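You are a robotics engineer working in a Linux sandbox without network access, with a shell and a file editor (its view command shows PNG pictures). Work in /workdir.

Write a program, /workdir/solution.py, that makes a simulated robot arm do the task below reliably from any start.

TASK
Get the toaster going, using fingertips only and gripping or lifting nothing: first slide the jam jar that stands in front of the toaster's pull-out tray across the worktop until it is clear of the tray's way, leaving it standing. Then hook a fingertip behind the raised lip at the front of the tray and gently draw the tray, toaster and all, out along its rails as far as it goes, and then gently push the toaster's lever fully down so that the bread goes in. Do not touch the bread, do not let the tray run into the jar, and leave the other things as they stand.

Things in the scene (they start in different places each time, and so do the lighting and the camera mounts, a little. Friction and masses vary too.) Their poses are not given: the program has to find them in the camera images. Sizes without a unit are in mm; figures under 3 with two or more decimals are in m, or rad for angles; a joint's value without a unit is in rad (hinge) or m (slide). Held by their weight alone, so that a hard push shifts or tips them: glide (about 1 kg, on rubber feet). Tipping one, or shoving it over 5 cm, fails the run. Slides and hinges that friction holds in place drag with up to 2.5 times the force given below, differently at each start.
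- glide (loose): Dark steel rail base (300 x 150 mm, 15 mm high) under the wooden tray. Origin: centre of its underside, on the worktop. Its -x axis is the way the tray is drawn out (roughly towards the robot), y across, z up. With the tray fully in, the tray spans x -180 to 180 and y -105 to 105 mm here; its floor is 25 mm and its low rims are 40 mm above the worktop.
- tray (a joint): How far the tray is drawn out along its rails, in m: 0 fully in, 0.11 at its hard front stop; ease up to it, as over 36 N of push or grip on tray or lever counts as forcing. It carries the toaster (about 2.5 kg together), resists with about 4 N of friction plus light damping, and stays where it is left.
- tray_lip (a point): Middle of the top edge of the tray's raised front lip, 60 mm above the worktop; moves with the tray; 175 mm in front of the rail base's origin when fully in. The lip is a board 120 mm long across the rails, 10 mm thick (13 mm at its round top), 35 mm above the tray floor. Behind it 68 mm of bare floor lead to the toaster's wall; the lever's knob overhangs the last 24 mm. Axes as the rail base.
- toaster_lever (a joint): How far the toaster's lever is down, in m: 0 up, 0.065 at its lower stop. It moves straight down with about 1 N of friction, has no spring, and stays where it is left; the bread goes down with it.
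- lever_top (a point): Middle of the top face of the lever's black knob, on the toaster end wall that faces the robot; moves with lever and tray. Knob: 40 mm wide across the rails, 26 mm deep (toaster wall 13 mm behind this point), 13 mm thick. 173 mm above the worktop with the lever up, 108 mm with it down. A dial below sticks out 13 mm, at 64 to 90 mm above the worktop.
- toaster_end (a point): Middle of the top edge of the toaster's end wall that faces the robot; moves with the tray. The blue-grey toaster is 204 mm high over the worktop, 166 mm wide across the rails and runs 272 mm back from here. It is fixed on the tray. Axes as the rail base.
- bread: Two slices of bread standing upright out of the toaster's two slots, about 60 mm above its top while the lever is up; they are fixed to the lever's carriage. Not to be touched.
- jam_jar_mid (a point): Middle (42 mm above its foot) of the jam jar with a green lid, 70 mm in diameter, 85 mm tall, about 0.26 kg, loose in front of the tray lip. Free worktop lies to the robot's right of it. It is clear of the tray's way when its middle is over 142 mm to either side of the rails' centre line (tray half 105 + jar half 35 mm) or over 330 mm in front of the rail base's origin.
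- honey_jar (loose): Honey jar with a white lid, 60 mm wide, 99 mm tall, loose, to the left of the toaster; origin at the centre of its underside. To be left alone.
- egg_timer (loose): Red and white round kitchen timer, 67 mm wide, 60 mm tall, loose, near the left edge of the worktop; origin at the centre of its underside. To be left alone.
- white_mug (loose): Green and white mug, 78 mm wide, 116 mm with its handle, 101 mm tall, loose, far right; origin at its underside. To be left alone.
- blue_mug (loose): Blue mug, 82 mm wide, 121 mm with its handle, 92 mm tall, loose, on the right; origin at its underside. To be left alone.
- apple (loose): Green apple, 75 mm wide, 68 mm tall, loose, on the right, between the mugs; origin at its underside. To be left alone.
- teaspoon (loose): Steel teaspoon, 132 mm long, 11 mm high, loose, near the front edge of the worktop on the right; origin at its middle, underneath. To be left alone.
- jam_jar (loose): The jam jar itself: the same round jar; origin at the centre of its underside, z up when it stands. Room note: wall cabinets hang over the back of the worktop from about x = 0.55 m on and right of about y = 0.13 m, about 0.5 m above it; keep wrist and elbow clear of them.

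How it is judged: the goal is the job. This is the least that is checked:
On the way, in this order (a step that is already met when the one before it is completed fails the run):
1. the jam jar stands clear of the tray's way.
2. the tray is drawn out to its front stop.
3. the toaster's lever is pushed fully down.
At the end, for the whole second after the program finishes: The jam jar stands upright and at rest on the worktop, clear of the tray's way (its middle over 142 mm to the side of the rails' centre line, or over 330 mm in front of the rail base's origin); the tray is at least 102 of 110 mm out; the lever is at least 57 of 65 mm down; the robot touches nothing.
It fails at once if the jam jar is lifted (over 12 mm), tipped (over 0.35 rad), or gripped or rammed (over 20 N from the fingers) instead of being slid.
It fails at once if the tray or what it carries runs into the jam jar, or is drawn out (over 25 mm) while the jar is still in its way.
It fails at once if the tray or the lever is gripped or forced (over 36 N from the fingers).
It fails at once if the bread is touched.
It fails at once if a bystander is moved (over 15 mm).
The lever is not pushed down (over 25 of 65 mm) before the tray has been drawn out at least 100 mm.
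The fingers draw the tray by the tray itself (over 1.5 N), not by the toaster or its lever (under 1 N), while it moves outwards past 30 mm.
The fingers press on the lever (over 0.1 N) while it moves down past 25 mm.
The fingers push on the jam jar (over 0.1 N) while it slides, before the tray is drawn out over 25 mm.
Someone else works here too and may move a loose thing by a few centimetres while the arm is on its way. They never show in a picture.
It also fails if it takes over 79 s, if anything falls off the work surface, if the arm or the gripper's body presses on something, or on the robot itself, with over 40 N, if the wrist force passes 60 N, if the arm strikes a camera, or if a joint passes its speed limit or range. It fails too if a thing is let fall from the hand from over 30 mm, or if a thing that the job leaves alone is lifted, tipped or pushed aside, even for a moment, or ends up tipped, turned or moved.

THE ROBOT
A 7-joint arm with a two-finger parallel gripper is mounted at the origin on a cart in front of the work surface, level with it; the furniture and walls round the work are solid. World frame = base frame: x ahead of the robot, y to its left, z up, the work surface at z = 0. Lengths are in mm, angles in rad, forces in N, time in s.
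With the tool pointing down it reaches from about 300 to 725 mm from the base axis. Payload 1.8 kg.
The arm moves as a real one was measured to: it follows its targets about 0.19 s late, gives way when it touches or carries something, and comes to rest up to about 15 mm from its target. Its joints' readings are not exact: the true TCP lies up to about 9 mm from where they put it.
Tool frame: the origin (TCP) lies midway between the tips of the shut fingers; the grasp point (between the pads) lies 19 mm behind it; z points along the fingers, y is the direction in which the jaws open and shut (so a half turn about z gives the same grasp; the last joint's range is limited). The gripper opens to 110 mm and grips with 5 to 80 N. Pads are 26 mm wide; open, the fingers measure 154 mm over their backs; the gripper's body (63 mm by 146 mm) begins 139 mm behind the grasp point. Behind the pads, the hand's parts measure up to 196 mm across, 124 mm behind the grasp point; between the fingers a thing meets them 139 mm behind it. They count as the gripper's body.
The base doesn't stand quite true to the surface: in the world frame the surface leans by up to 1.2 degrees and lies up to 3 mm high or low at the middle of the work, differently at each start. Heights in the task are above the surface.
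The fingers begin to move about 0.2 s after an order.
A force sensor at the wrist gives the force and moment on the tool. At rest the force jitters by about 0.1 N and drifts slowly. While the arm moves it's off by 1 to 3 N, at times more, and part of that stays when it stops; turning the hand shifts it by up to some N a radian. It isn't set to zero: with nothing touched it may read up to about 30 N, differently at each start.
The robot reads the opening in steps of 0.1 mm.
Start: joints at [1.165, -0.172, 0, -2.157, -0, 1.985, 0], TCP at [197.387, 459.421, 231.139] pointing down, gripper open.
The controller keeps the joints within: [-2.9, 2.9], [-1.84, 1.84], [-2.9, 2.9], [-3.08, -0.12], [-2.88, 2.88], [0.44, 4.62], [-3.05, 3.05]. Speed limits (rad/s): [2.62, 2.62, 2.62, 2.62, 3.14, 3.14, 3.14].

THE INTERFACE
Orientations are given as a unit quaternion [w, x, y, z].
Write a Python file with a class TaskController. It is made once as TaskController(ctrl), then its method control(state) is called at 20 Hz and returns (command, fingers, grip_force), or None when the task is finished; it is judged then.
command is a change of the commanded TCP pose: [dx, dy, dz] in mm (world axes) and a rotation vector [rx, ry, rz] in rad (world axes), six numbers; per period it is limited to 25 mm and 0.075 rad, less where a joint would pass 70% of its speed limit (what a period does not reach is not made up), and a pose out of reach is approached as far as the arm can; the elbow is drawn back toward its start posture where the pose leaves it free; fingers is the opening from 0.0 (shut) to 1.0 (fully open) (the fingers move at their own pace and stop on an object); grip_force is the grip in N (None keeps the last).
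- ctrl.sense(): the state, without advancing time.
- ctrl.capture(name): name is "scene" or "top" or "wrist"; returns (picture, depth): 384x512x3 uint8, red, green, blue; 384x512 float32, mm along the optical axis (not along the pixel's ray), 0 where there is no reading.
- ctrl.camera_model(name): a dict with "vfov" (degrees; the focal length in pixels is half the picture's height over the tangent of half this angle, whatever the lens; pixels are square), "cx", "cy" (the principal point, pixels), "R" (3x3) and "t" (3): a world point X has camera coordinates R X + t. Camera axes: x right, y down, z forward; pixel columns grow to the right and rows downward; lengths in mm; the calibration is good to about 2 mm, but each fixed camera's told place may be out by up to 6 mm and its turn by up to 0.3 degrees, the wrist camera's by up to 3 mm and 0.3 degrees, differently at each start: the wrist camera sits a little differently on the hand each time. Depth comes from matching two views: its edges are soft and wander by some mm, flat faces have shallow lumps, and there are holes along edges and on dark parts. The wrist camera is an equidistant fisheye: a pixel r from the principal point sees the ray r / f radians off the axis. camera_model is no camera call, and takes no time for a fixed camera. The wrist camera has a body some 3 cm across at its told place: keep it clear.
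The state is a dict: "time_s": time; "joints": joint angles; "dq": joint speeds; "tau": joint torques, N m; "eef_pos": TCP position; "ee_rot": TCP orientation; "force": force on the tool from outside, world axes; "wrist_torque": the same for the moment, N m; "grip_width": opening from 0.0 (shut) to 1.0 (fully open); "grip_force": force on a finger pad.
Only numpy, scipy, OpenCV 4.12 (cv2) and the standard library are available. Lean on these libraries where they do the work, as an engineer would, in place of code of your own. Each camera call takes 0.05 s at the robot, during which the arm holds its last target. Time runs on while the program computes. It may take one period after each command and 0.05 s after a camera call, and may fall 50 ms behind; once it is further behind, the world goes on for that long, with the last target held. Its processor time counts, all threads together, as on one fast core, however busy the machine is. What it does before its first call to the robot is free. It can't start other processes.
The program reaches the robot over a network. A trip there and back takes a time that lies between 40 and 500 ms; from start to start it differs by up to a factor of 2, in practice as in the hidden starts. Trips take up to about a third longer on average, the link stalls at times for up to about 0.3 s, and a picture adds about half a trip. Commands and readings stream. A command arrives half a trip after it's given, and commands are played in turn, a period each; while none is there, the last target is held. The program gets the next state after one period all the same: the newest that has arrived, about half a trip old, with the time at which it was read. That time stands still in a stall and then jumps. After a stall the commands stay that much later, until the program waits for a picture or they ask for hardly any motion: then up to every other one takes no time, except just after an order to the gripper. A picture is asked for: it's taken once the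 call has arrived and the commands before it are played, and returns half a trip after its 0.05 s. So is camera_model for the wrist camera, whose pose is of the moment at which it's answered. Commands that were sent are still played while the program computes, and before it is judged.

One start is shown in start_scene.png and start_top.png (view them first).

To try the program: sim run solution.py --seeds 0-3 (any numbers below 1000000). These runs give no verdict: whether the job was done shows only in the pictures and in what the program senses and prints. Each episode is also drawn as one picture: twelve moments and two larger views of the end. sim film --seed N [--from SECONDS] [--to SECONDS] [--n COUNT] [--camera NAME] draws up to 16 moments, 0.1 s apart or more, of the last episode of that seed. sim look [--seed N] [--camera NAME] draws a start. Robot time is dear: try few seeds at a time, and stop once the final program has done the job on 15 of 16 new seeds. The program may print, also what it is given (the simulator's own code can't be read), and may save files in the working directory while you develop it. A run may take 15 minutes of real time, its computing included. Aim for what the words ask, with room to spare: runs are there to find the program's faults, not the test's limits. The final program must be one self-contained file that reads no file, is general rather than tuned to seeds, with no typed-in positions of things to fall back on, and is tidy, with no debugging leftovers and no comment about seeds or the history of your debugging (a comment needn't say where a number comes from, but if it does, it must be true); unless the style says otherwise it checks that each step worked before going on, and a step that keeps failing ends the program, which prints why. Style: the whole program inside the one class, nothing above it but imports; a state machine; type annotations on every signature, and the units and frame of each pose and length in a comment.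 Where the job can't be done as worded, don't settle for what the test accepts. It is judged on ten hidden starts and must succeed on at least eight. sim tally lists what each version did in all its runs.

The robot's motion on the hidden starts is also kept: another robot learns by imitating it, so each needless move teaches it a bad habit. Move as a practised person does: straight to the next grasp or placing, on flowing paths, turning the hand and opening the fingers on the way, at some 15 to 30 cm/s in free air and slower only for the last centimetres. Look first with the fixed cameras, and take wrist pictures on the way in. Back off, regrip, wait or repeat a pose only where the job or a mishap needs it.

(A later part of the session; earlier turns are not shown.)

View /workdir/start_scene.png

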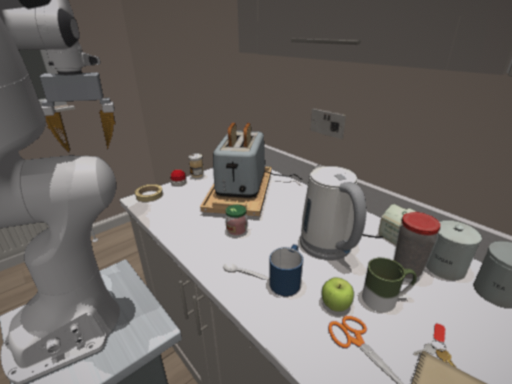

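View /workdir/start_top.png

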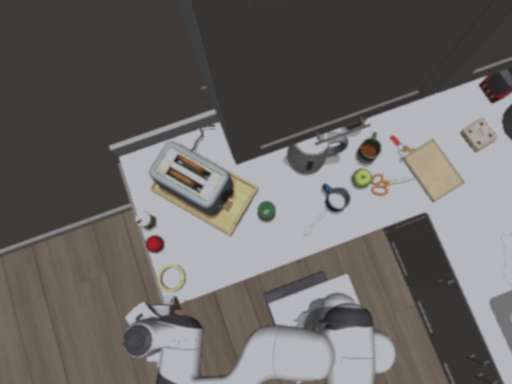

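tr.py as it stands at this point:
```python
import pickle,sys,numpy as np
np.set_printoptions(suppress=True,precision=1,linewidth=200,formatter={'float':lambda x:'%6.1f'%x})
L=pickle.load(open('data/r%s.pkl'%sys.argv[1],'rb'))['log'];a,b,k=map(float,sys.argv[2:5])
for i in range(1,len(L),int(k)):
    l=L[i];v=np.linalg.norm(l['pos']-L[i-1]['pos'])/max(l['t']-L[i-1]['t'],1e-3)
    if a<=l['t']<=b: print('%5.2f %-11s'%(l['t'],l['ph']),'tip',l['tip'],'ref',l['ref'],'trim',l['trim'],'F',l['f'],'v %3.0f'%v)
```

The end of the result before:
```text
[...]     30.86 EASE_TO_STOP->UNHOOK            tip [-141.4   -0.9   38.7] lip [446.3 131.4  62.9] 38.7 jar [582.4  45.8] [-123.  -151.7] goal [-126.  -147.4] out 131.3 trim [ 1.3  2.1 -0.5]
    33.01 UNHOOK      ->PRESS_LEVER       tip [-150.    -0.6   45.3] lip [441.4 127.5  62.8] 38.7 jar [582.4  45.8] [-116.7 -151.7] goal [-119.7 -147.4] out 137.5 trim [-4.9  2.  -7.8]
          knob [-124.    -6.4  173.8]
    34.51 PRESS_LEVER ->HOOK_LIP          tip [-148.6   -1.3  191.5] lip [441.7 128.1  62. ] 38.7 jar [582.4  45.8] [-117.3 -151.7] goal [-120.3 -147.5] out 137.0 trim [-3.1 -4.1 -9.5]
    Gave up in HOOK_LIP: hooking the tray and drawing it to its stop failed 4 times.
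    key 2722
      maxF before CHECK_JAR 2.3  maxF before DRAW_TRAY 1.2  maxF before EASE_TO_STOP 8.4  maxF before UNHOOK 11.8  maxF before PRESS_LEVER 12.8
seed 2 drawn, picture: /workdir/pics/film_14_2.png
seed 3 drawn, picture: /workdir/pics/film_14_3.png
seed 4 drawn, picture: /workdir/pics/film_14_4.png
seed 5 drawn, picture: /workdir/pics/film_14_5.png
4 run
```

```bash
cd /workdir; for k in 617 5278 12962 2722; do echo $k; python3 tr.py $k 8.1 11.8 2 | cut -c1-5,18-200; done;  python3 tr.py 2722 0 5.5 2
```

```text
617
 8.18P tip [-146.8   -1.0   39.6] ref [-166.3    0.0   39.0] trim [   0.9    0.5    2.3] F [   0.3   -0.0   -0.1] v  28
 8.28P tip [-149.8   -1.8   38.3] ref [-173.7   -0.0   39.0] trim [   0.9    0.9    2.4] F [   0.4    0.2   -0.4] v  40
 8.38P tip [-150.1   -2.2   39.2] ref [-181.1   -0.0   39.0] trim [   0.9    1.3    2.4] F [   5.0    0.5   -1.5] v  11
 8.47P tip [-150.4   -2.4   40.6] ref [-188.6    0.0   39.0] trim [   0.8    1.8    2.2] F [   7.6    0.1   -2.0] v  17
 8.58P tip [-151.5   -2.6   42.8] ref [-196.1    0.0   39.0] trim [   0.6    2.3    1.6] F [   8.8    0.4   -2.5] v  25
 8.68P tip [-154.9   -2.7   44.4] ref [-203.5    0.0   39.0] trim [   0.4    2.8    0.6] F [   9.3    0.6   -1.4] v  43
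 8.77P tip [-159.4   -2.8   45.3] ref [-211.0   -0.0   39.0] trim [  -0.0    3.4   -0.6] F [   9.9    0.3   -3.2] v  57
 8.88P tip [-167.1   -2.7   45.2] ref [-218.4   -0.0   39.0] trim [  -0.2    3.9   -1.9] F [   8.8    0.4   -0.5] v  74
 8.97P tip [-174.6   -2.7   45.3] ref [-225.9    0.0   39.0] trim [  -0.3    4.5   -3.2] F [   8.9    0.1   -0.3] v  76
 9.07P tip [-181.5   -2.6   45.2] ref [-233.4   -0.0   39.0] trim [  -0.3    5.0   -4.4] F [   8.6   -0.0    0.3] v  75
 9.18 tip [-189.4   -2.5   45.2] ref [-240.8    0.0   39.0] trim [  -0.2    5.5   -5.6] F [   8.7    0.0    0.7] v  73
 9.28 tip [-196.9   -2.4   45.2] ref [-248.3   -0.0   39.0] trim [  -0.0    6.0   -6.8] F [   8.6   -0.5    1.5] v  69
 9.38 tip [-203.2   -2.3   45.2] ref [-255.7   -0.0   39.0] trim [   0.2    6.4   -7.8] F [   8.6   -0.3    2.3] v  68
 9.47 tip [-209.8   -2.3   45.2] ref [-262.4   -0.0   39.0] trim [   0.5    6.8   -8.7] F [   9.0   -0.6    2.6] v  66
 9.57 tip [-216.3   -2.2   45.3] ref [-267.4   -0.0   39.0] trim [   0.8    7.1   -9.5] F [   8.5   -1.1    3.0] v  65
 9.62 tip [-219.0   -2.2   45.3] ref [-270.7   -0.0   39.0] trim [   1.0    7.3  -10.0] F [   8.4   -0.7    3.1] v   0
 9.78 tip [-228.7   -2.1   45.3] ref [-273.3   -0.0   39.0] trim [   1.2    7.5  -10.3] F [   7.8   -1.4    3.6] v  61
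 9.88 tip [-233.8   -2.0   45.4] ref [-275.8   -0.0   39.0] trim [   1.3    7.4  -10.6] F [   7.9   -1.4    3.3] v  42
 9.98 tip [-237.0   -2.0   45.4] ref [-278.3   -0.0   39.0] trim [   1.2    7.3  -10.5] F [   7.7   -1.5    4.0] v  30
10.07 tip [-239.1   -2.0   45.4] ref [-280.8   -0.0   39.0] trim [   0.9    7.1  -10.0] F [   7.9   -1.6    3.8] v  22
10.18 tip [-241.1   -2.0   45.4] ref [-283.4    0.0   39.0] trim [   0.1    6.7   -8.9] F [   7.6   -1.2    3.9] v  18
10.28 tip [-243.1   -2.1   45.5] ref [-285.9   -0.0   39.0] trim [  -0.5    6.4   -7.9] F [   7.9   -1.0    4.0] v  19
10.38 tip [-245.1   -2.0   45.5] ref [-288.4   -0.0   39.0] trim [  -1.3    6.1   -6.7] F [   6.8   -1.3    5.0] v  22
10.47 tip [-248.0   -2.0   45.5] ref [-290.9   -0.0   39.0] trim [  -1.5    6.0   -6.1] F [   8.1   -0.8    2.8] v  31
10.58 tip [-251.6   -2.1   45.6] ref [-293.4   -0.0   39.0] trim [  -1.6    5.9   -5.8] F [   8.5   -1.1    2.5] v  34
10.68 tip [-254.8   -2.1   45.7] ref [-296.0   -0.0   39.0] trim [  -1.6    6.1   -6.2] F [   9.0   -0.4    1.8] v  36
10.78 tip [-257.9   -1.9   46.1] ref [-298.5   -0.0   39.0] trim [  -1.7    6.3   -7.5] F [  10.8   -0.5   -1.9] v  23
10.88 tip [-259.7   -1.2   45.9] ref [-301.0   -0.0   39.0] trim [  -1.9    6.4   -9.4] F [  11.7   -0.5   -1.0] v  19
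10.97 tip [-261.1   -0.8   45.9] ref [-303.5   -0.0   39.0] trim [  -2.1    6.4  -11.2] F [  12.2   -0.5   -0.8] v  16
11.07 tip [-150.0   -0.4   45.9] ref [-192.0    0.0   39.0] trim [  -2.1    6.3  -12.8] F [  12.7   -0.2   -0.2] v  17
11.18 tip [-151.8   -0.5   45.8] ref [-189.5    0.0   39.2] trim [  -2.1    6.6  -14.0] F [  13.0    0.5    0.5] v  16
11.28 tip [-153.1   -0.9   45.8] ref [-181.3    0.0   39.7] trim [  -2.1    7.2  -14.7] F [  13.3    1.3    1.7] v  15
11.38 tip [-154.2   -1.4   45.8] ref [-167.8   -0.0   40.7] trim [  -2.0    7.7  -15.3] F [  12.5    1.0    2.0] v   9
11.48 tip [-154.2   -1.4   45.8] ref [-154.7    0.0   44.3] trim [  -2.0    8.1  -15.6] F [  11.2    0.9    2.5] v   2
11.57 tip [-153.9   -1.5   45.4] ref [-147.9    0.0   53.1] trim [  -2.0    8.4  -15.7] F [   5.4    0.6    6.0] v   8
11.68 tip [-152.8   -1.4   44.1] ref [-147.1    0.0   67.2] trim [  -2.1    8.7  -15.6] F [   2.5   -0.4    3.2] v  22
11.78 tip [-151.8    0.5   40.7] ref [-148.5   -0.0   83.5] trim [  -2.6    8.7  -15.0] F [   0.9   -0.5    0.5] v  49
5278
 8.12P tip [-143.4    1.1   42.3] ref [-159.2    0.0   39.0] trim [   1.5    0.3    2.3] F [  -0.0   -0.1   -0.4] v  44
 8.22P tip [-145.3    0.6   40.1] ref [-166.3    0.0   39.0] trim [   1.6    0.2    2.1] F [  -0.1    0.4   -0.1] v  27
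 8.32P tip [-147.8   -0.7   38.8] ref [-173.7   -0.0   39.0] trim [   1.6    0.2    2.0] F [  -0.0   -0.0    0.0] v  36
 8.43P tip [-152.3   -2.3   37.5] ref [-181.1    0.0   39.0] trim [   1.6    0.6    2.3] F [   0.0   -0.3    0.0] v  49
 8.53P tip [-153.6   -3.0   38.3] ref [-188.6    0.0   39.0] trim [   1.6    1.2    2.5] F [   4.7    0.4   -1.3] v  15
 8.62P tip [-154.4   -3.2   39.8] ref [-196.1    0.0   39.0] trim [   1.5    1.8    2.4] F [   6.6    0.9   -1.4] v  20
 8.72P tip [-157.7   -3.3   41.3] ref [-203.5    0.0   39.0] trim [   1.4    2.5    2.0] F [   7.0    0.4   -1.3] v  41
 8.82P tip [-163.2   -3.4   42.1] ref [-211.0    0.0   39.0] trim [   1.2    3.1    1.5] F [   6.4    0.7   -2.0] v  63
 8.93P tip [-170.7   -3.4   41.9] ref [-218.4    0.0   39.0] trim [   1.1    3.8    0.9] F [   6.2   -0.1   -1.0] v  76
 9.03P tip [-178.5   -3.3   42.0] ref [-225.9    0.0   39.0] trim [   1.0    4.5    0.3] F [   6.7   -0.3   -1.3] v  79
 9.12P tip [-185.7   -3.2   41.9] ref [-233.4    0.0   39.0] trim [   1.0    5.1   -0.3] F [   6.2   -0.7   -1.0] v  78
 9.22 tip [-194.0   -3.1   41.9] ref [-240.8    0.0   39.0] trim [   1.0    5.7   -0.8] F [   6.2   -0.6   -0.8] v  75
 9.32 tip [-200.7   -3.0   41.9] ref [-248.2    0.0   39.0] trim [   1.0    6.4   -1.4] F [   5.5   -1.1   -0.5] v  73
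 9.43 tip [-208.5   -3.0   41.9] ref [-255.2    0.0   39.0] trim [   1.1    6.9   -2.0] F [   5.6   -1.0   -0.1] v  71
 9.53 tip [-215.6   -2.9   41.9] ref [-260.7   -0.0   39.0] trim [   1.2    7.5   -2.6] F [   5.8   -1.6    0.4] v  71
 9.62 tip [-222.1   -2.9   41.9] ref [-264.4    0.0   39.0] trim [   1.4    8.0   -3.1] F [   5.8   -1.6    0.5] v  71
 9.72 tip [-229.2   -2.8   41.9] ref [-267.1   -0.0   39.0] trim [   1.6    8.5   -3.7] F [   5.7   -1.9    0.6] v  70
 9.82 tip [-235.7   -2.8   41.9] ref [-269.6    0.0   39.0] trim [   1.9    8.9   -4.2] F [   5.7   -2.1    0.6] v  63
 9.93 tip [-241.4   -2.7   41.9] ref [-272.1    0.0   39.0] trim [   2.0    9.1   -4.7] F [   5.2   -2.6    0.9] v  48
10.02 tip [-244.9   -2.6   41.8] ref [-274.6    0.0   39.0] trim [   2.1    9.1   -5.1] F [   5.3   -2.3    0.6] v  35
10.12 tip [-247.7   -2.6   41.8] ref [-277.1    0.0   39.0] trim [   2.0    8.7   -5.4] F [   5.3   -2.5    0.9] v  24
10.22 tip [-249.6   -2.6   41.8] ref [-279.6    0.0   39.0] trim [   1.6    8.1   -5.5] F [   5.4   -2.8    1.4] v  19
10.32 tip [-251.5   -2.6   41.8] ref [-282.1   -0.0   39.0] trim [   1.2    7.4   -5.4] F [   5.1   -2.4    1.4] v  19
10.42 tip [-253.4   -2.6   41.8] ref [-284.6    0.0   39.0] trim [   1.0    6.8   -5.3] F [   5.1   -2.1    1.4] v  21
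10.53 tip [-256.0   -2.7   41.8] ref [-287.1   -0.0   39.0] trim [   0.8    6.5   -5.0] F [   5.5   -1.5    1.8] v  25
10.62 tip [-258.4   -2.7   41.8] ref [-289.6    0.0   39.0] trim [   0.6    6.3   -4.6] F [   5.1   -1.5    1.6] v  27
10.72 tip [-261.5   -2.8   41.8] ref [-292.1    0.0   39.0] trim [   0.6    6.1   -4.5] F [   5.8   -1.5    1.2] v  29
10.82 tip [-150.0   -2.7   41.9] ref [-179.2    0.0   39.0] trim [   0.5    6.3   -4.8] F [  10.3   -0.7   -0.7] v  26
10.92 tip [-150.3   -2.6   42.4] ref [-176.6    0.0   39.2] trim [   0.1    6.6   -6.3] F [  10.8   -0.8   -3.0] v   5
11.03 tip [-150.5   -2.6   42.3] ref [-168.2    0.0   40.1] trim [  -0.2    7.0   -7.6] F [  11.8   -0.5   -3.0] v   2
11.08 tip [-150.7   -2.4   42.3] ref [-156.4    0.0   43.5] trim [  -0.3    7.4   -8.0] F [  11.4   -0.6   -2.6] v   4
11.22 tip [-150.6   -2.5   42.3] ref [-148.5    0.0   52.4] trim [  -0.1    7.8   -7.4] F [   9.5   -0.4   -2.0] v   3
11.32 tip [-149.9   -2.4   42.1] ref [-147.1   -0.0   66.7] trim [  -0.2    8.3   -6.6] F [   3.5   -0.6    1.3] v   7
11.43 tip [-149.3   -0.6   41.4] ref [-148.5    0.0   83.4] trim [  -0.9    8.5   -5.7] F [   0.4   -0.8   -0.0] v  30
11.53 tip [-148.5    4.2   41.9] ref [-150.0    0.0  100.2] trim [  -1.7    7.9   -4.7] F [  -0.5    0.4   -0.8] v  53
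11.62 tip [-146.1    7.7   46.8] ref [-151.3   -0.0  117.1] trim [  -2.5    6.6   -4.1] F [   0.3    0.5   -1.6] v  73
11.72 tip [-144.3    9.2   56.9] ref [-152.6    0.0  133.9] trim [  -3.2    4.8   -4.0] F [   0.4    0.9   -1.4] v 127
12962
 8.12P tip [-144.9    0.1   52.7] ref [-145.8    0.0   39.1] trim [   0.5    0.7    2.4] F [  -0.1    0.0   -0.3] v  72
 8.23P tip [-143.4    0.5   45.8] ref [-150.4    0.0   39.0] trim [   0.9    0.6    2.5] F [   0.3    0.2   -0.4] v  62
 8.32P tip [-143.6    0.5   41.8] ref [-156.0   -0.0   39.0] trim [   1.4    0.5    2.3] F [   0.3    0.7   -0.7] v  37
 8.43P tip [-145.4   -0.1   40.0] ref [-162.6    0.0   39.0] trim [   1.4    0.5    2.1] F [  -0.0    0.6   -0.2] v  24
 8.53P tip [-147.9   -1.5   38.6] ref [-170.0    0.0   39.0] trim [   1.4    0.7    2.1] F [  -0.2    0.4   -0.4] v  34
 8.63P tip [-151.9   -2.6   37.5] ref [-177.4   -0.0   39.0] trim [   1.4    1.1    2.4] F [   6.3    2.5   -2.3] v  44
 8.72P tip [-151.9   -3.0   38.8] ref [-184.9   -0.0   39.0] trim [   1.3    1.7    2.5] F [   5.0    0.6   -1.4] v  16
 8.82P tip [-152.3   -3.2   40.8] ref [-192.3   -0.0   39.0] trim [   1.2    2.3    2.2] F [   7.5    0.4   -2.0] v  22
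 8.93P tip [-153.7   -3.3   43.3] ref [-199.8   -0.0   39.0] trim [   1.1    3.0    1.6] F [   9.1    0.4   -1.5] v  28
 9.03P tip [-157.3   -3.3   45.2] ref [-207.3    0.0   39.0] trim [   0.9    3.7    0.4] F [   9.1    0.3   -0.8] v  45
 9.13P tip [-163.1   -3.3   46.3] ref [-214.7   -0.0   39.0] trim [   0.6    4.3   -1.1] F [   9.9   -0.2   -1.5] v  61
 9.23P tip [-170.4   -3.3   46.1] ref [-222.2    0.0   39.0] trim [   0.6    5.0   -2.5] F [   8.7   -0.0    0.6] v  75
 9.33P tip [-177.9   -3.2   46.2] ref [-229.6   -0.0   39.0] trim [   0.6    5.6   -3.9] F [   9.0    0.1    0.7] v  75
 9.43P tip [-185.2   -3.1   46.1] ref [-237.1   -0.0   39.0] trim [   0.8    6.3   -5.2] F [   8.6    0.5    0.9] v  73
 9.53 tip [-192.3   -3.0   46.1] ref [-244.5    0.0   39.0] trim [   1.1    6.9   -6.4] F [   8.5   -0.2    2.2] v  70
 9.62 tip [-198.6   -2.9   46.1] ref [-252.0    0.0   39.0] trim [   1.4    7.4   -7.4] F [   8.7   -0.6    2.5] v  68
 9.72 tip [-205.3   -2.8   46.0] ref [-259.1    0.0   39.0] trim [   1.7    7.8   -8.4] F [   8.5   -0.4    2.9] v  67
 9.83 tip [-212.4   -2.7   46.0] ref [-265.1   -0.0   39.0] trim [   2.1    8.2   -9.2] F [   8.6   -1.0    3.1] v  65
 9.93 tip [-218.8   -2.6   46.0] ref [-269.2    0.0   39.0] trim [   2.4    8.5   -9.8] F [   8.4   -1.3    3.7] v  64
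10.03 tip [-224.5   -2.6   46.0] ref [-272.0   -0.0   39.0] trim [   2.7    8.7  -10.2] F [   7.7   -0.9    4.2] v  62
10.13 tip [-230.7   -2.5   46.0] ref [-274.5    0.0   39.0] trim [   2.8    8.9  -10.5] F [   7.8   -1.2    4.1] v  55
10.22 tip [-234.8   -2.5   46.0] ref [-277.0    0.0   39.0] trim [   2.8    9.0  -10.5] F [   8.1   -1.2    4.2] v  43
10.32 tip [-238.3   -2.4   46.0] ref [-279.5    0.0   39.0] trim [   2.7    8.9  -10.3] F [   7.6   -1.6    3.8] v  31
10.43 tip [-240.9   -2.4   46.0] ref [-281.9   -0.0   39.0] trim [   2.4    8.6   -9.7] F [   7.9   -1.4    3.9] v  24
10.53 tip [-243.4   -2.4   46.0] ref [-284.4   -0.0   39.0] trim [   1.9    8.3   -9.0] F [   7.8   -1.4    4.0] v  23
10.62 tip [-245.6   -2.4   46.0] ref [-286.9    0.0   39.0] trim [   1.5    8.0   -8.2] F [   8.0   -1.3    3.7] v  25
10.72 tip [-248.3   -2.5   46.0] ref [-289.3    0.0   39.0] trim [   1.3    7.9   -7.6] F [   7.8   -1.0    3.1] v  27
10.83 tip [-251.6   -2.5   46.1] ref [-291.8    0.0   39.0] trim [   1.1    7.7   -7.4] F [   8.3   -1.2    2.9] v  30
10.93 tip [-254.7   -2.5   46.1] ref [-294.3    0.0   39.0] trim [   1.1    7.8   -7.2] F [   8.5   -0.7    2.7] v  32
11.03 tip [-257.1   -2.4   46.3] ref [-296.7    0.0   39.0] trim [   1.2    8.0   -7.8] F [  10.0   -0.4    0.9] v  21
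11.13 tip [-259.0   -1.5   46.2] ref [-299.2    0.0   39.0] trim [   1.3    8.2   -8.7] F [  10.7   -0.2    1.3] v  17
11.22 tip [-260.4   -1.1   46.2] ref [-301.7   -0.0   39.0] trim [   1.4    8.3   -9.5] F [  10.6   -0.1    1.6] v  17
11.32 tip [-262.1   -0.7   46.2] ref [-304.2   -0.0   39.0] trim [   1.5    8.4  -10.2] F [  10.9    0.0    1.5] v  18
11.43 tip [-263.9   -0.6   46.1] ref [-306.6    0.0   39.0] trim [   1.5    8.8  -10.7] F [  11.2    0.3    2.2] v  18
11.52 tip [-265.6   -0.6   46.1] ref [-309.1    0.0   39.0] trim [   1.6    9.0  -11.1] F [  11.5    0.3    2.1] v  18
11.63 tip [-150.0   -0.6   46.1] ref [-193.6    0.0   39.0] trim [   1.7    9.2  -11.5] F [  11.4    0.2    2.3] v  19
11.73 tip [-152.0   -0.7   46.1] ref [-193.0    0.0   39.2] trim [   1.7    9.4  -11.7] F [  11.8    0.2    2.7] v  21
2722
 8.10P tip [-147.5   -1.8   61.0] ref [-143.8    0.0   39.4] trim [   0.9    1.7    2.5] F [   0.1    0.5   -0.1] v   0
 8.27P tip [-143.5   -0.1   49.7] ref [-148.0    0.0   39.0] trim [   1.4    1.9    2.6] F [   0.5    0.6   -0.5] v  72
 8.37P tip [-142.9    0.4   44.4] ref [-153.1    0.0   39.0] trim [   1.7    1.9    2.7] F [   0.5    0.2   -0.4] v  48
 8.47P tip [-142.9    0.3   41.4] ref [-159.2    0.0   39.0] trim [   2.0    1.8    2.6] F [   0.5    0.4   -0.3] v  21
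 8.57P tip [-143.5   -0.0   40.5] ref [-166.3    0.0   39.0] trim [   2.1    1.8    2.4] F [   0.7    0.4    0.2] v  11
 8.68P tip [-145.2   -0.6   39.4] ref [-173.7    0.0   39.0] trim [   2.2    1.9    2.3] F [   0.7    0.2    0.0] v  25
 8.77P tip [-148.4   -1.2   38.1] ref [-181.1    0.0   39.0] trim [   2.2    2.1    2.4] F [   0.9    0.3   -0.1] v  41
 8.88P tip [-154.0   -1.7   37.0] ref [-188.6    0.0   39.0] trim [   2.2    2.4    2.8] F [   0.6    0.2    0.3] v  58
 8.97P tip [-155.0   -2.0   38.4] ref [-196.1    0.0   39.0] trim [   2.2    2.8    3.0] F [   4.9    0.4   -1.2] v  19
 9.07P tip [-155.5   -1.9   40.7] ref [-203.5    0.0   39.0] trim [   2.1    3.2    2.8] F [   7.4    0.3   -1.7] v  23
 9.17P tip [-156.9   -1.9   42.7] ref [-211.0    0.0   39.0] trim [   1.9    3.6    2.0] F [   8.2    0.6   -0.9] v  29
 9.28P tip [-161.3   -1.9   44.4] ref [-218.4    0.0   39.0] trim [   1.8    4.0    0.9] F [   7.2    0.0   -0.1] v  49
 9.28P tip [-161.8   -1.8   44.4] ref [-225.9    0.0   39.0] trim [   1.4    4.5   -0.7] F [   7.9    0.5   -1.7] v   0
 9.47P tip [-174.9   -1.8   45.3] ref [-233.4    0.0   39.0] trim [   1.1    5.1   -2.3] F [   7.6    0.3   -0.8] v  68
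 9.57 tip [-182.3   -1.8   45.2] ref [-240.8    0.0   39.0] trim [   1.0    5.5   -3.7] F [   7.4    0.2   -0.4] v  72
 9.67 tip [-188.5   -1.8   45.2] ref [-248.3    0.0   39.0] trim [   1.1    5.8   -4.8] F [   7.7   -0.2    0.7] v  67
 9.77 tip [-195.0   -1.7   45.1] ref [-255.5    0.0   39.0] trim [   1.2    6.1   -5.7] F [   7.8   -0.5    1.4] v  64
 9.88 tip [-202.0   -1.7   45.1] ref [-261.8    0.0   39.0] trim [   1.3    6.5   -6.3] F [   7.8    0.2    1.8] v  65
 9.97 tip [-208.1   -1.6   45.1] ref [-266.2    0.0   39.0] trim [   1.4    6.9   -6.8] F [   7.7   -0.1    2.2] v  67
10.07 tip [-215.4   -1.6   45.2] ref [-269.2    0.0   39.0] trim [   1.5    7.1   -6.9] F [   7.5   -0.3    2.9] v  68
10.18 tip [-222.2   -1.6   45.2] ref [-271.7    0.0   39.0] trim [   1.5    7.3   -6.9] F [   7.5   -0.3    3.5] v  67
10.27 tip [-228.0   -1.5   45.2] ref [-274.2    0.0   39.0] trim [   1.5    7.3   -6.9] F [   7.1   -0.7    2.7] v  62
10.37 tip [-233.5   -1.5   45.2] ref [-276.7    0.0   39.0] trim [   1.3    7.2   -6.6] F [   6.9   -1.0    3.1] v  52
10.47 tip [-237.8   -1.5   45.3] ref [-279.2    0.0   39.0] trim [   1.2    7.0   -6.3] F [   7.3   -1.0    2.9] v  39
10.57 tip [-241.3   -1.5   45.3] ref [-281.7    0.0   39.0] trim [   1.0    6.6   -5.9] F [   7.0   -1.4    2.7] v  30
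10.68 tip [-243.9   -1.5   45.3] ref [-284.2    0.0   39.0] trim [   0.7    6.1   -5.4] F [   7.2   -1.4    2.8] v  25
10.77 tip [-246.1   -1.5   45.3] ref [-286.7    0.0   39.0] trim [   0.4    5.4   -5.0] F [   7.6   -1.5    2.6] v  24
10.88 tip [-248.9   -1.5   45.4] ref [-289.1    0.0   39.0] trim [   0.2    4.9   -4.8] F [   7.3   -1.4    2.4] v  26
10.97 tip [-251.6   -1.6   45.4] ref [-291.6    0.0   39.0] trim [   0.1    4.5   -4.5] F [   7.7   -1.0    2.3] v  28
11.07 tip [-254.4   -1.6   45.5] ref [-294.1    0.0   39.0] trim [   0.0    4.4   -4.3] F [   7.6   -0.7    2.4] v  28
11.17 tip [-257.2   -1.6   45.5] ref [-296.6    0.0   39.0] trim [   0.1    4.3   -4.6] F [   7.6   -0.5    1.9] v  30
11.27 tip [-260.2   -1.6   45.5] ref [-299.1    0.0   39.0] trim [   0.1    4.3   -4.7] F [   7.5   -0.2    1.8] v  30
11.37 tip [-263.1   -1.7   45.5] ref [-301.6    0.0   39.0] trim [   0.2    4.5   -5.0] F [   7.3   -0.3    1.6] v  29
11.47 tip [-266.2   -1.7   45.5] ref [-304.1    0.0   39.0] trim [   0.2    4.9   -5.4] F [   8.8    0.5    1.2] v  28
11.57 tip [-266.8   -1.8   45.9] ref [-306.6    0.0   39.0] trim [   0.1    5.5   -7.1] F [  10.9    0.7   -0.8] v   7
11.68 tip [-150.0   -1.9   45.9] ref [-191.5    0.0   39.0] trim [  -0.0    6.2   -8.5] F [  11.2    0.8    0.0] v   5
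11.77 tip [-150.7   -2.0   46.0] ref [-191.0    0.0   39.2] trim [  -0.1    6.9  -10.0] F [  11.0    0.7   -0.2] v   9
 0.12 APPROACH_JAR tip [-295.0  395.3  232.4] ref [-294.8  394.1  231.7] trim [  -0.0   -0.0   -0.0] F [   0.1   -0.0   -0.2] v   0
 0.12 APPROACH_JAR tip [-295.0  395.3  232.4] ref [-293.5  386.9  227.9] trim [  -0.0   -0.0   -0.0] F [   0.1   -0.0   -0.2] v   0
 0.39 APPROACH_JAR tip [-295.0  395.3  232.4] ref [-290.4  370.9  219.6] trim [  -0.0   -0.0   -0.0] F [  -0.0    0.3    0.1] v   0
 0.48 APPROACH_JAR tip [-295.1  395.3  232.3] ref [-286.2  349.0  208.1] trim [  -0.0   -0.0   -0.0] F [  -0.2   -0.2   -0.1] v   0
 0.58 APPROACH_JAR tip [-295.0  395.3  232.3] ref [-281.8  325.8  196.0] trim [  -0.0   -0.0   -0.0] F [   0.0   -0.1   -0.0] v   1
 0.69 APPROACH_JAR tip [-293.7  392.4  231.2] ref [-277.4  302.7  183.8] trim [  -0.1    0.0   -0.1] F [  -0.2    0.1    1.0] v  48
 0.79 APPROACH_JAR tip [-289.5  383.5  226.3] ref [-272.9  279.5  171.7] trim [  -0.6   -0.1   -0.1] F [   0.3    1.2    0.6] v 133
 0.88 APPROACH_JAR tip [-284.5  368.6  217.9] ref [-268.5  256.4  159.6] trim [  -1.6   -0.2   -0.1] F [   0.9    0.9    0.2] v 217
 0.99 APPROACH_JAR tip [-278.9  344.6  204.5] ref [-264.1  233.2  147.5] trim [  -2.8   -0.5   -0.1] F [  -0.3    1.9    1.3] v 271
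 1.08 APPROACH_JAR tip [-275.2  322.1  192.3] ref [-259.7  210.1  135.3] trim [  -4.0   -0.8    0.1] F [  -0.5    1.2    0.3] v 286
 1.18 PUSH_JAR    tip [-279.9  281.5  159.9] ref [-270.2  169.2  106.6] trim [  -4.0   -0.4   -0.2] F [   0.2    0.2   -0.2] v 282
 1.61 PUSH_JAR    tip [-278.7  183.1  117.9] ref [-267.2  147.3   95.1] trim [  -2.8    0.2   -1.0] F [   0.7   -1.8   -2.4] v 178
 1.70 PUSH_JAR    tip [-277.8  173.8  110.9] ref [-264.0  129.7   83.6] trim [  -1.4    0.5   -1.4] F [   0.1    0.3   -1.0] v 124
 1.81 PUSH_JAR    tip [-276.1  158.5  103.6] ref [-260.7  116.2   72.1] trim [  -0.0    0.8   -1.7] F [  -0.3   -0.2   -0.4] v 170
 1.91 PUSH_JAR    tip [-274.0  142.8   94.2] ref [-257.3  104.4   60.7] trim [   1.4    1.2   -1.9] F [   0.3   -0.5   -0.6] v 188
 1.98 PUSH_JAR    tip [-271.5  131.6   85.4] ref [-254.4   93.1   50.0] trim [   2.8    1.4   -1.9] F [  -0.1   -0.5   -0.5] v 193
 2.11 PUSH_JAR    tip [-265.7  114.9   69.4] ref [-252.5   82.6   41.1] trim [   4.0    1.5   -1.6] F [   0.7   -0.8   -1.4] v 189
 2.21 PUSH_JAR    tip [-261.3  102.8   57.4] ref [-251.9   73.0   34.3] trim [   4.9    1.4   -1.3] F [   0.6   -0.2   -1.3] v 170
 2.27 PUSH_JAR    tip [-259.0   96.5   51.3] ref [-251.8   63.8   28.4] trim [   5.7    1.4   -1.0] F [   0.2   -0.7   -1.2] v 149
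 2.64 CHECK_JAR   tip [-242.5   83.8   24.0] ref [-242.4   70.8   18.3] trim [   5.7    1.4   -0.7] F [   0.5   -0.2    0.0] v  99
 2.74 CHECK_JAR   tip [-241.7   80.5   22.2] ref [-243.3   62.6   14.6] trim [   5.5    1.1   -0.3] F [   0.0    0.2    0.2] v  34
 2.83 CHECK_JAR   tip [-240.0   77.4   20.9] ref [-245.5   55.4   14.0] trim [   5.1    1.0   -0.1] F [   0.0    0.5    0.4] v  47
 2.94 CHECK_JAR   tip [-238.0   70.8   18.5] ref [-248.5   48.8   15.2] trim [   4.3    1.0   -0.0] F [   0.4    0.2   -0.0] v  75
 3.03 CHECK_JAR   tip [-238.0   63.3   16.3] ref [-250.8   42.7   16.4] trim [   3.3    1.1   -0.2] F [   0.5   -0.4   -0.1] v  89
 3.14 CHECK_JAR   tip [-240.7   53.9   14.7] ref [-251.9   37.1   16.9] trim [   2.4    1.5   -0.4] F [  -0.4   -0.5    0.3] v  90
 3.23 CHECK_JAR   tip [-243.5   47.1   13.8] ref [-252.1   31.7   17.0] trim [   1.4    1.9   -0.3] F [   0.4   -0.5    0.5] v  75
 3.33 CHECK_JAR   tip [-245.8   41.2   13.5] ref [-252.1   26.3   17.0] trim [   0.5    2.4    0.2] F [  -0.2   -0.1    0.5] v  59
 3.44 CHECK_JAR   tip [-247.6   35.9   13.6] ref [-252.1   19.9   17.0] trim [  -0.4    2.5    0.9] F [  -0.3    0.1    0.1] v  49
 3.54 CHECK_JAR   tip [-248.8   31.3   14.1] ref [-252.1   11.9   17.0] trim [  -1.1    2.5    1.5] F [   0.2   -0.1   -0.1] v  47
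 3.63 CHECK_JAR   tip [-249.6   26.8   14.6] ref [-252.1    2.5   17.0] trim [  -1.7    2.5    2.0] F [  -0.1    0.7   -0.2] v  53
 3.68 CHECK_JAR   tip [-250.0   23.9   15.0] ref [-252.1   -7.3   17.0] trim [  -2.1    2.5    2.4] F [   0.4    0.5    0.0] v   0
 3.84 CHECK_JAR   tip [-250.8   12.7   16.0] ref [-252.1  -17.1   17.0] trim [  -2.3    2.5    2.6] F [  -0.2    0.0   -0.3] v  73
 3.93 CHECK_JAR   tip [-251.5    6.1   16.3] ref [-252.1  -26.9   17.0] trim [  -2.5    2.5    2.8] F [  -0.4    0.1    0.2] v  70
 4.04 CHECK_JAR   tip [-251.9   -1.7   16.6] ref [-252.1  -36.8   17.0] trim [  -2.6    2.5    2.9] F [   0.3    0.0    0.7] v  75
 4.12 CHECK_JAR   tip [-252.1   -8.7   16.8] ref [-252.1  -46.6   17.0] trim [  -2.6    2.5    2.9] F [  -0.0    1.1   -0.2] v  89
 4.24 CHECK_JAR   tip [-252.4  -20.0   17.3] ref [-252.1  -56.4   17.0] trim [  -2.5    2.5    2.9] F [   0.8    0.4    0.0] v 101
 4.33 CHECK_JAR   tip [-252.8  -29.5   17.9] ref [-252.1  -66.3   17.0] trim [  -2.4    2.5    2.7] F [   0.4    0.6    0.5] v 104
 4.44 CHECK_JAR   tip [-253.3  -40.5   18.7] ref [-252.1  -76.1   17.0] trim [  -2.2    2.5    2.4] F [   0.8    0.7    0.1] v 100
 4.53 CHECK_JAR   tip [-253.8  -49.4   19.3] ref [-252.1  -86.0   17.0] trim [  -1.8    2.5    2.0] F [  -0.4    0.8    0.1] v  96
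 4.64 CHECK_JAR   tip [-254.6  -59.4   19.9] ref [-252.1  -95.8   17.0] trim [  -1.4    2.5    1.4] F [   0.7    0.5   -0.3] v  92
 4.73 CHECK_JAR   tip [-255.5  -67.6   19.9] ref [-252.1 -105.6   17.0] trim [  -0.7    2.5    0.8] F [   0.4    1.3    0.4] v  90
 4.83 CHECK_JAR   tip [-255.8  -76.9   19.9] ref [-252.1 -115.3   17.0] trim [   0.0    2.5    0.2] F [  -0.3    1.0   -0.3] v  95
 4.93 CHECK_JAR   tip [-255.1  -86.8   19.8] ref [-252.1 -124.0   17.0] trim [   0.6    2.5   -0.3] F [  -0.3    1.2    0.1] v 100
 5.04 CHECK_JAR   tip [-253.6  -97.6   19.6] ref [-252.1 -130.5   17.0] trim [   1.0    2.5   -0.9] F [   0.8    0.9   -0.1] v 101
 5.13 CHECK_JAR   tip [-252.5 -106.7   19.2] ref [-252.1 -134.5   17.0] trim [   1.2    2.5   -1.3] F [   0.3    0.3    0.5] v 100
 5.24 CHECK_JAR   tip [-251.6 -116.8   18.6] ref [-252.1 -136.4   17.0] trim [   1.1    2.5   -1.7] F [  -0.1    0.3    0.5] v  91
 5.34 CHECK_JAR   tip [-251.1 -124.7   17.8] ref [-252.1 -137.0   17.0] trim [   0.9    2.5   -1.9] F [   0.4    0.4   -0.4] v  75
 5.43 HOOK_LIP    tip [-250.1 -120.3   27.2] ref [-251.3 -127.3   27.2] trim [   0.7    2.5   -1.8] F [  -0.2   -0.2   -0.0] v  53
```

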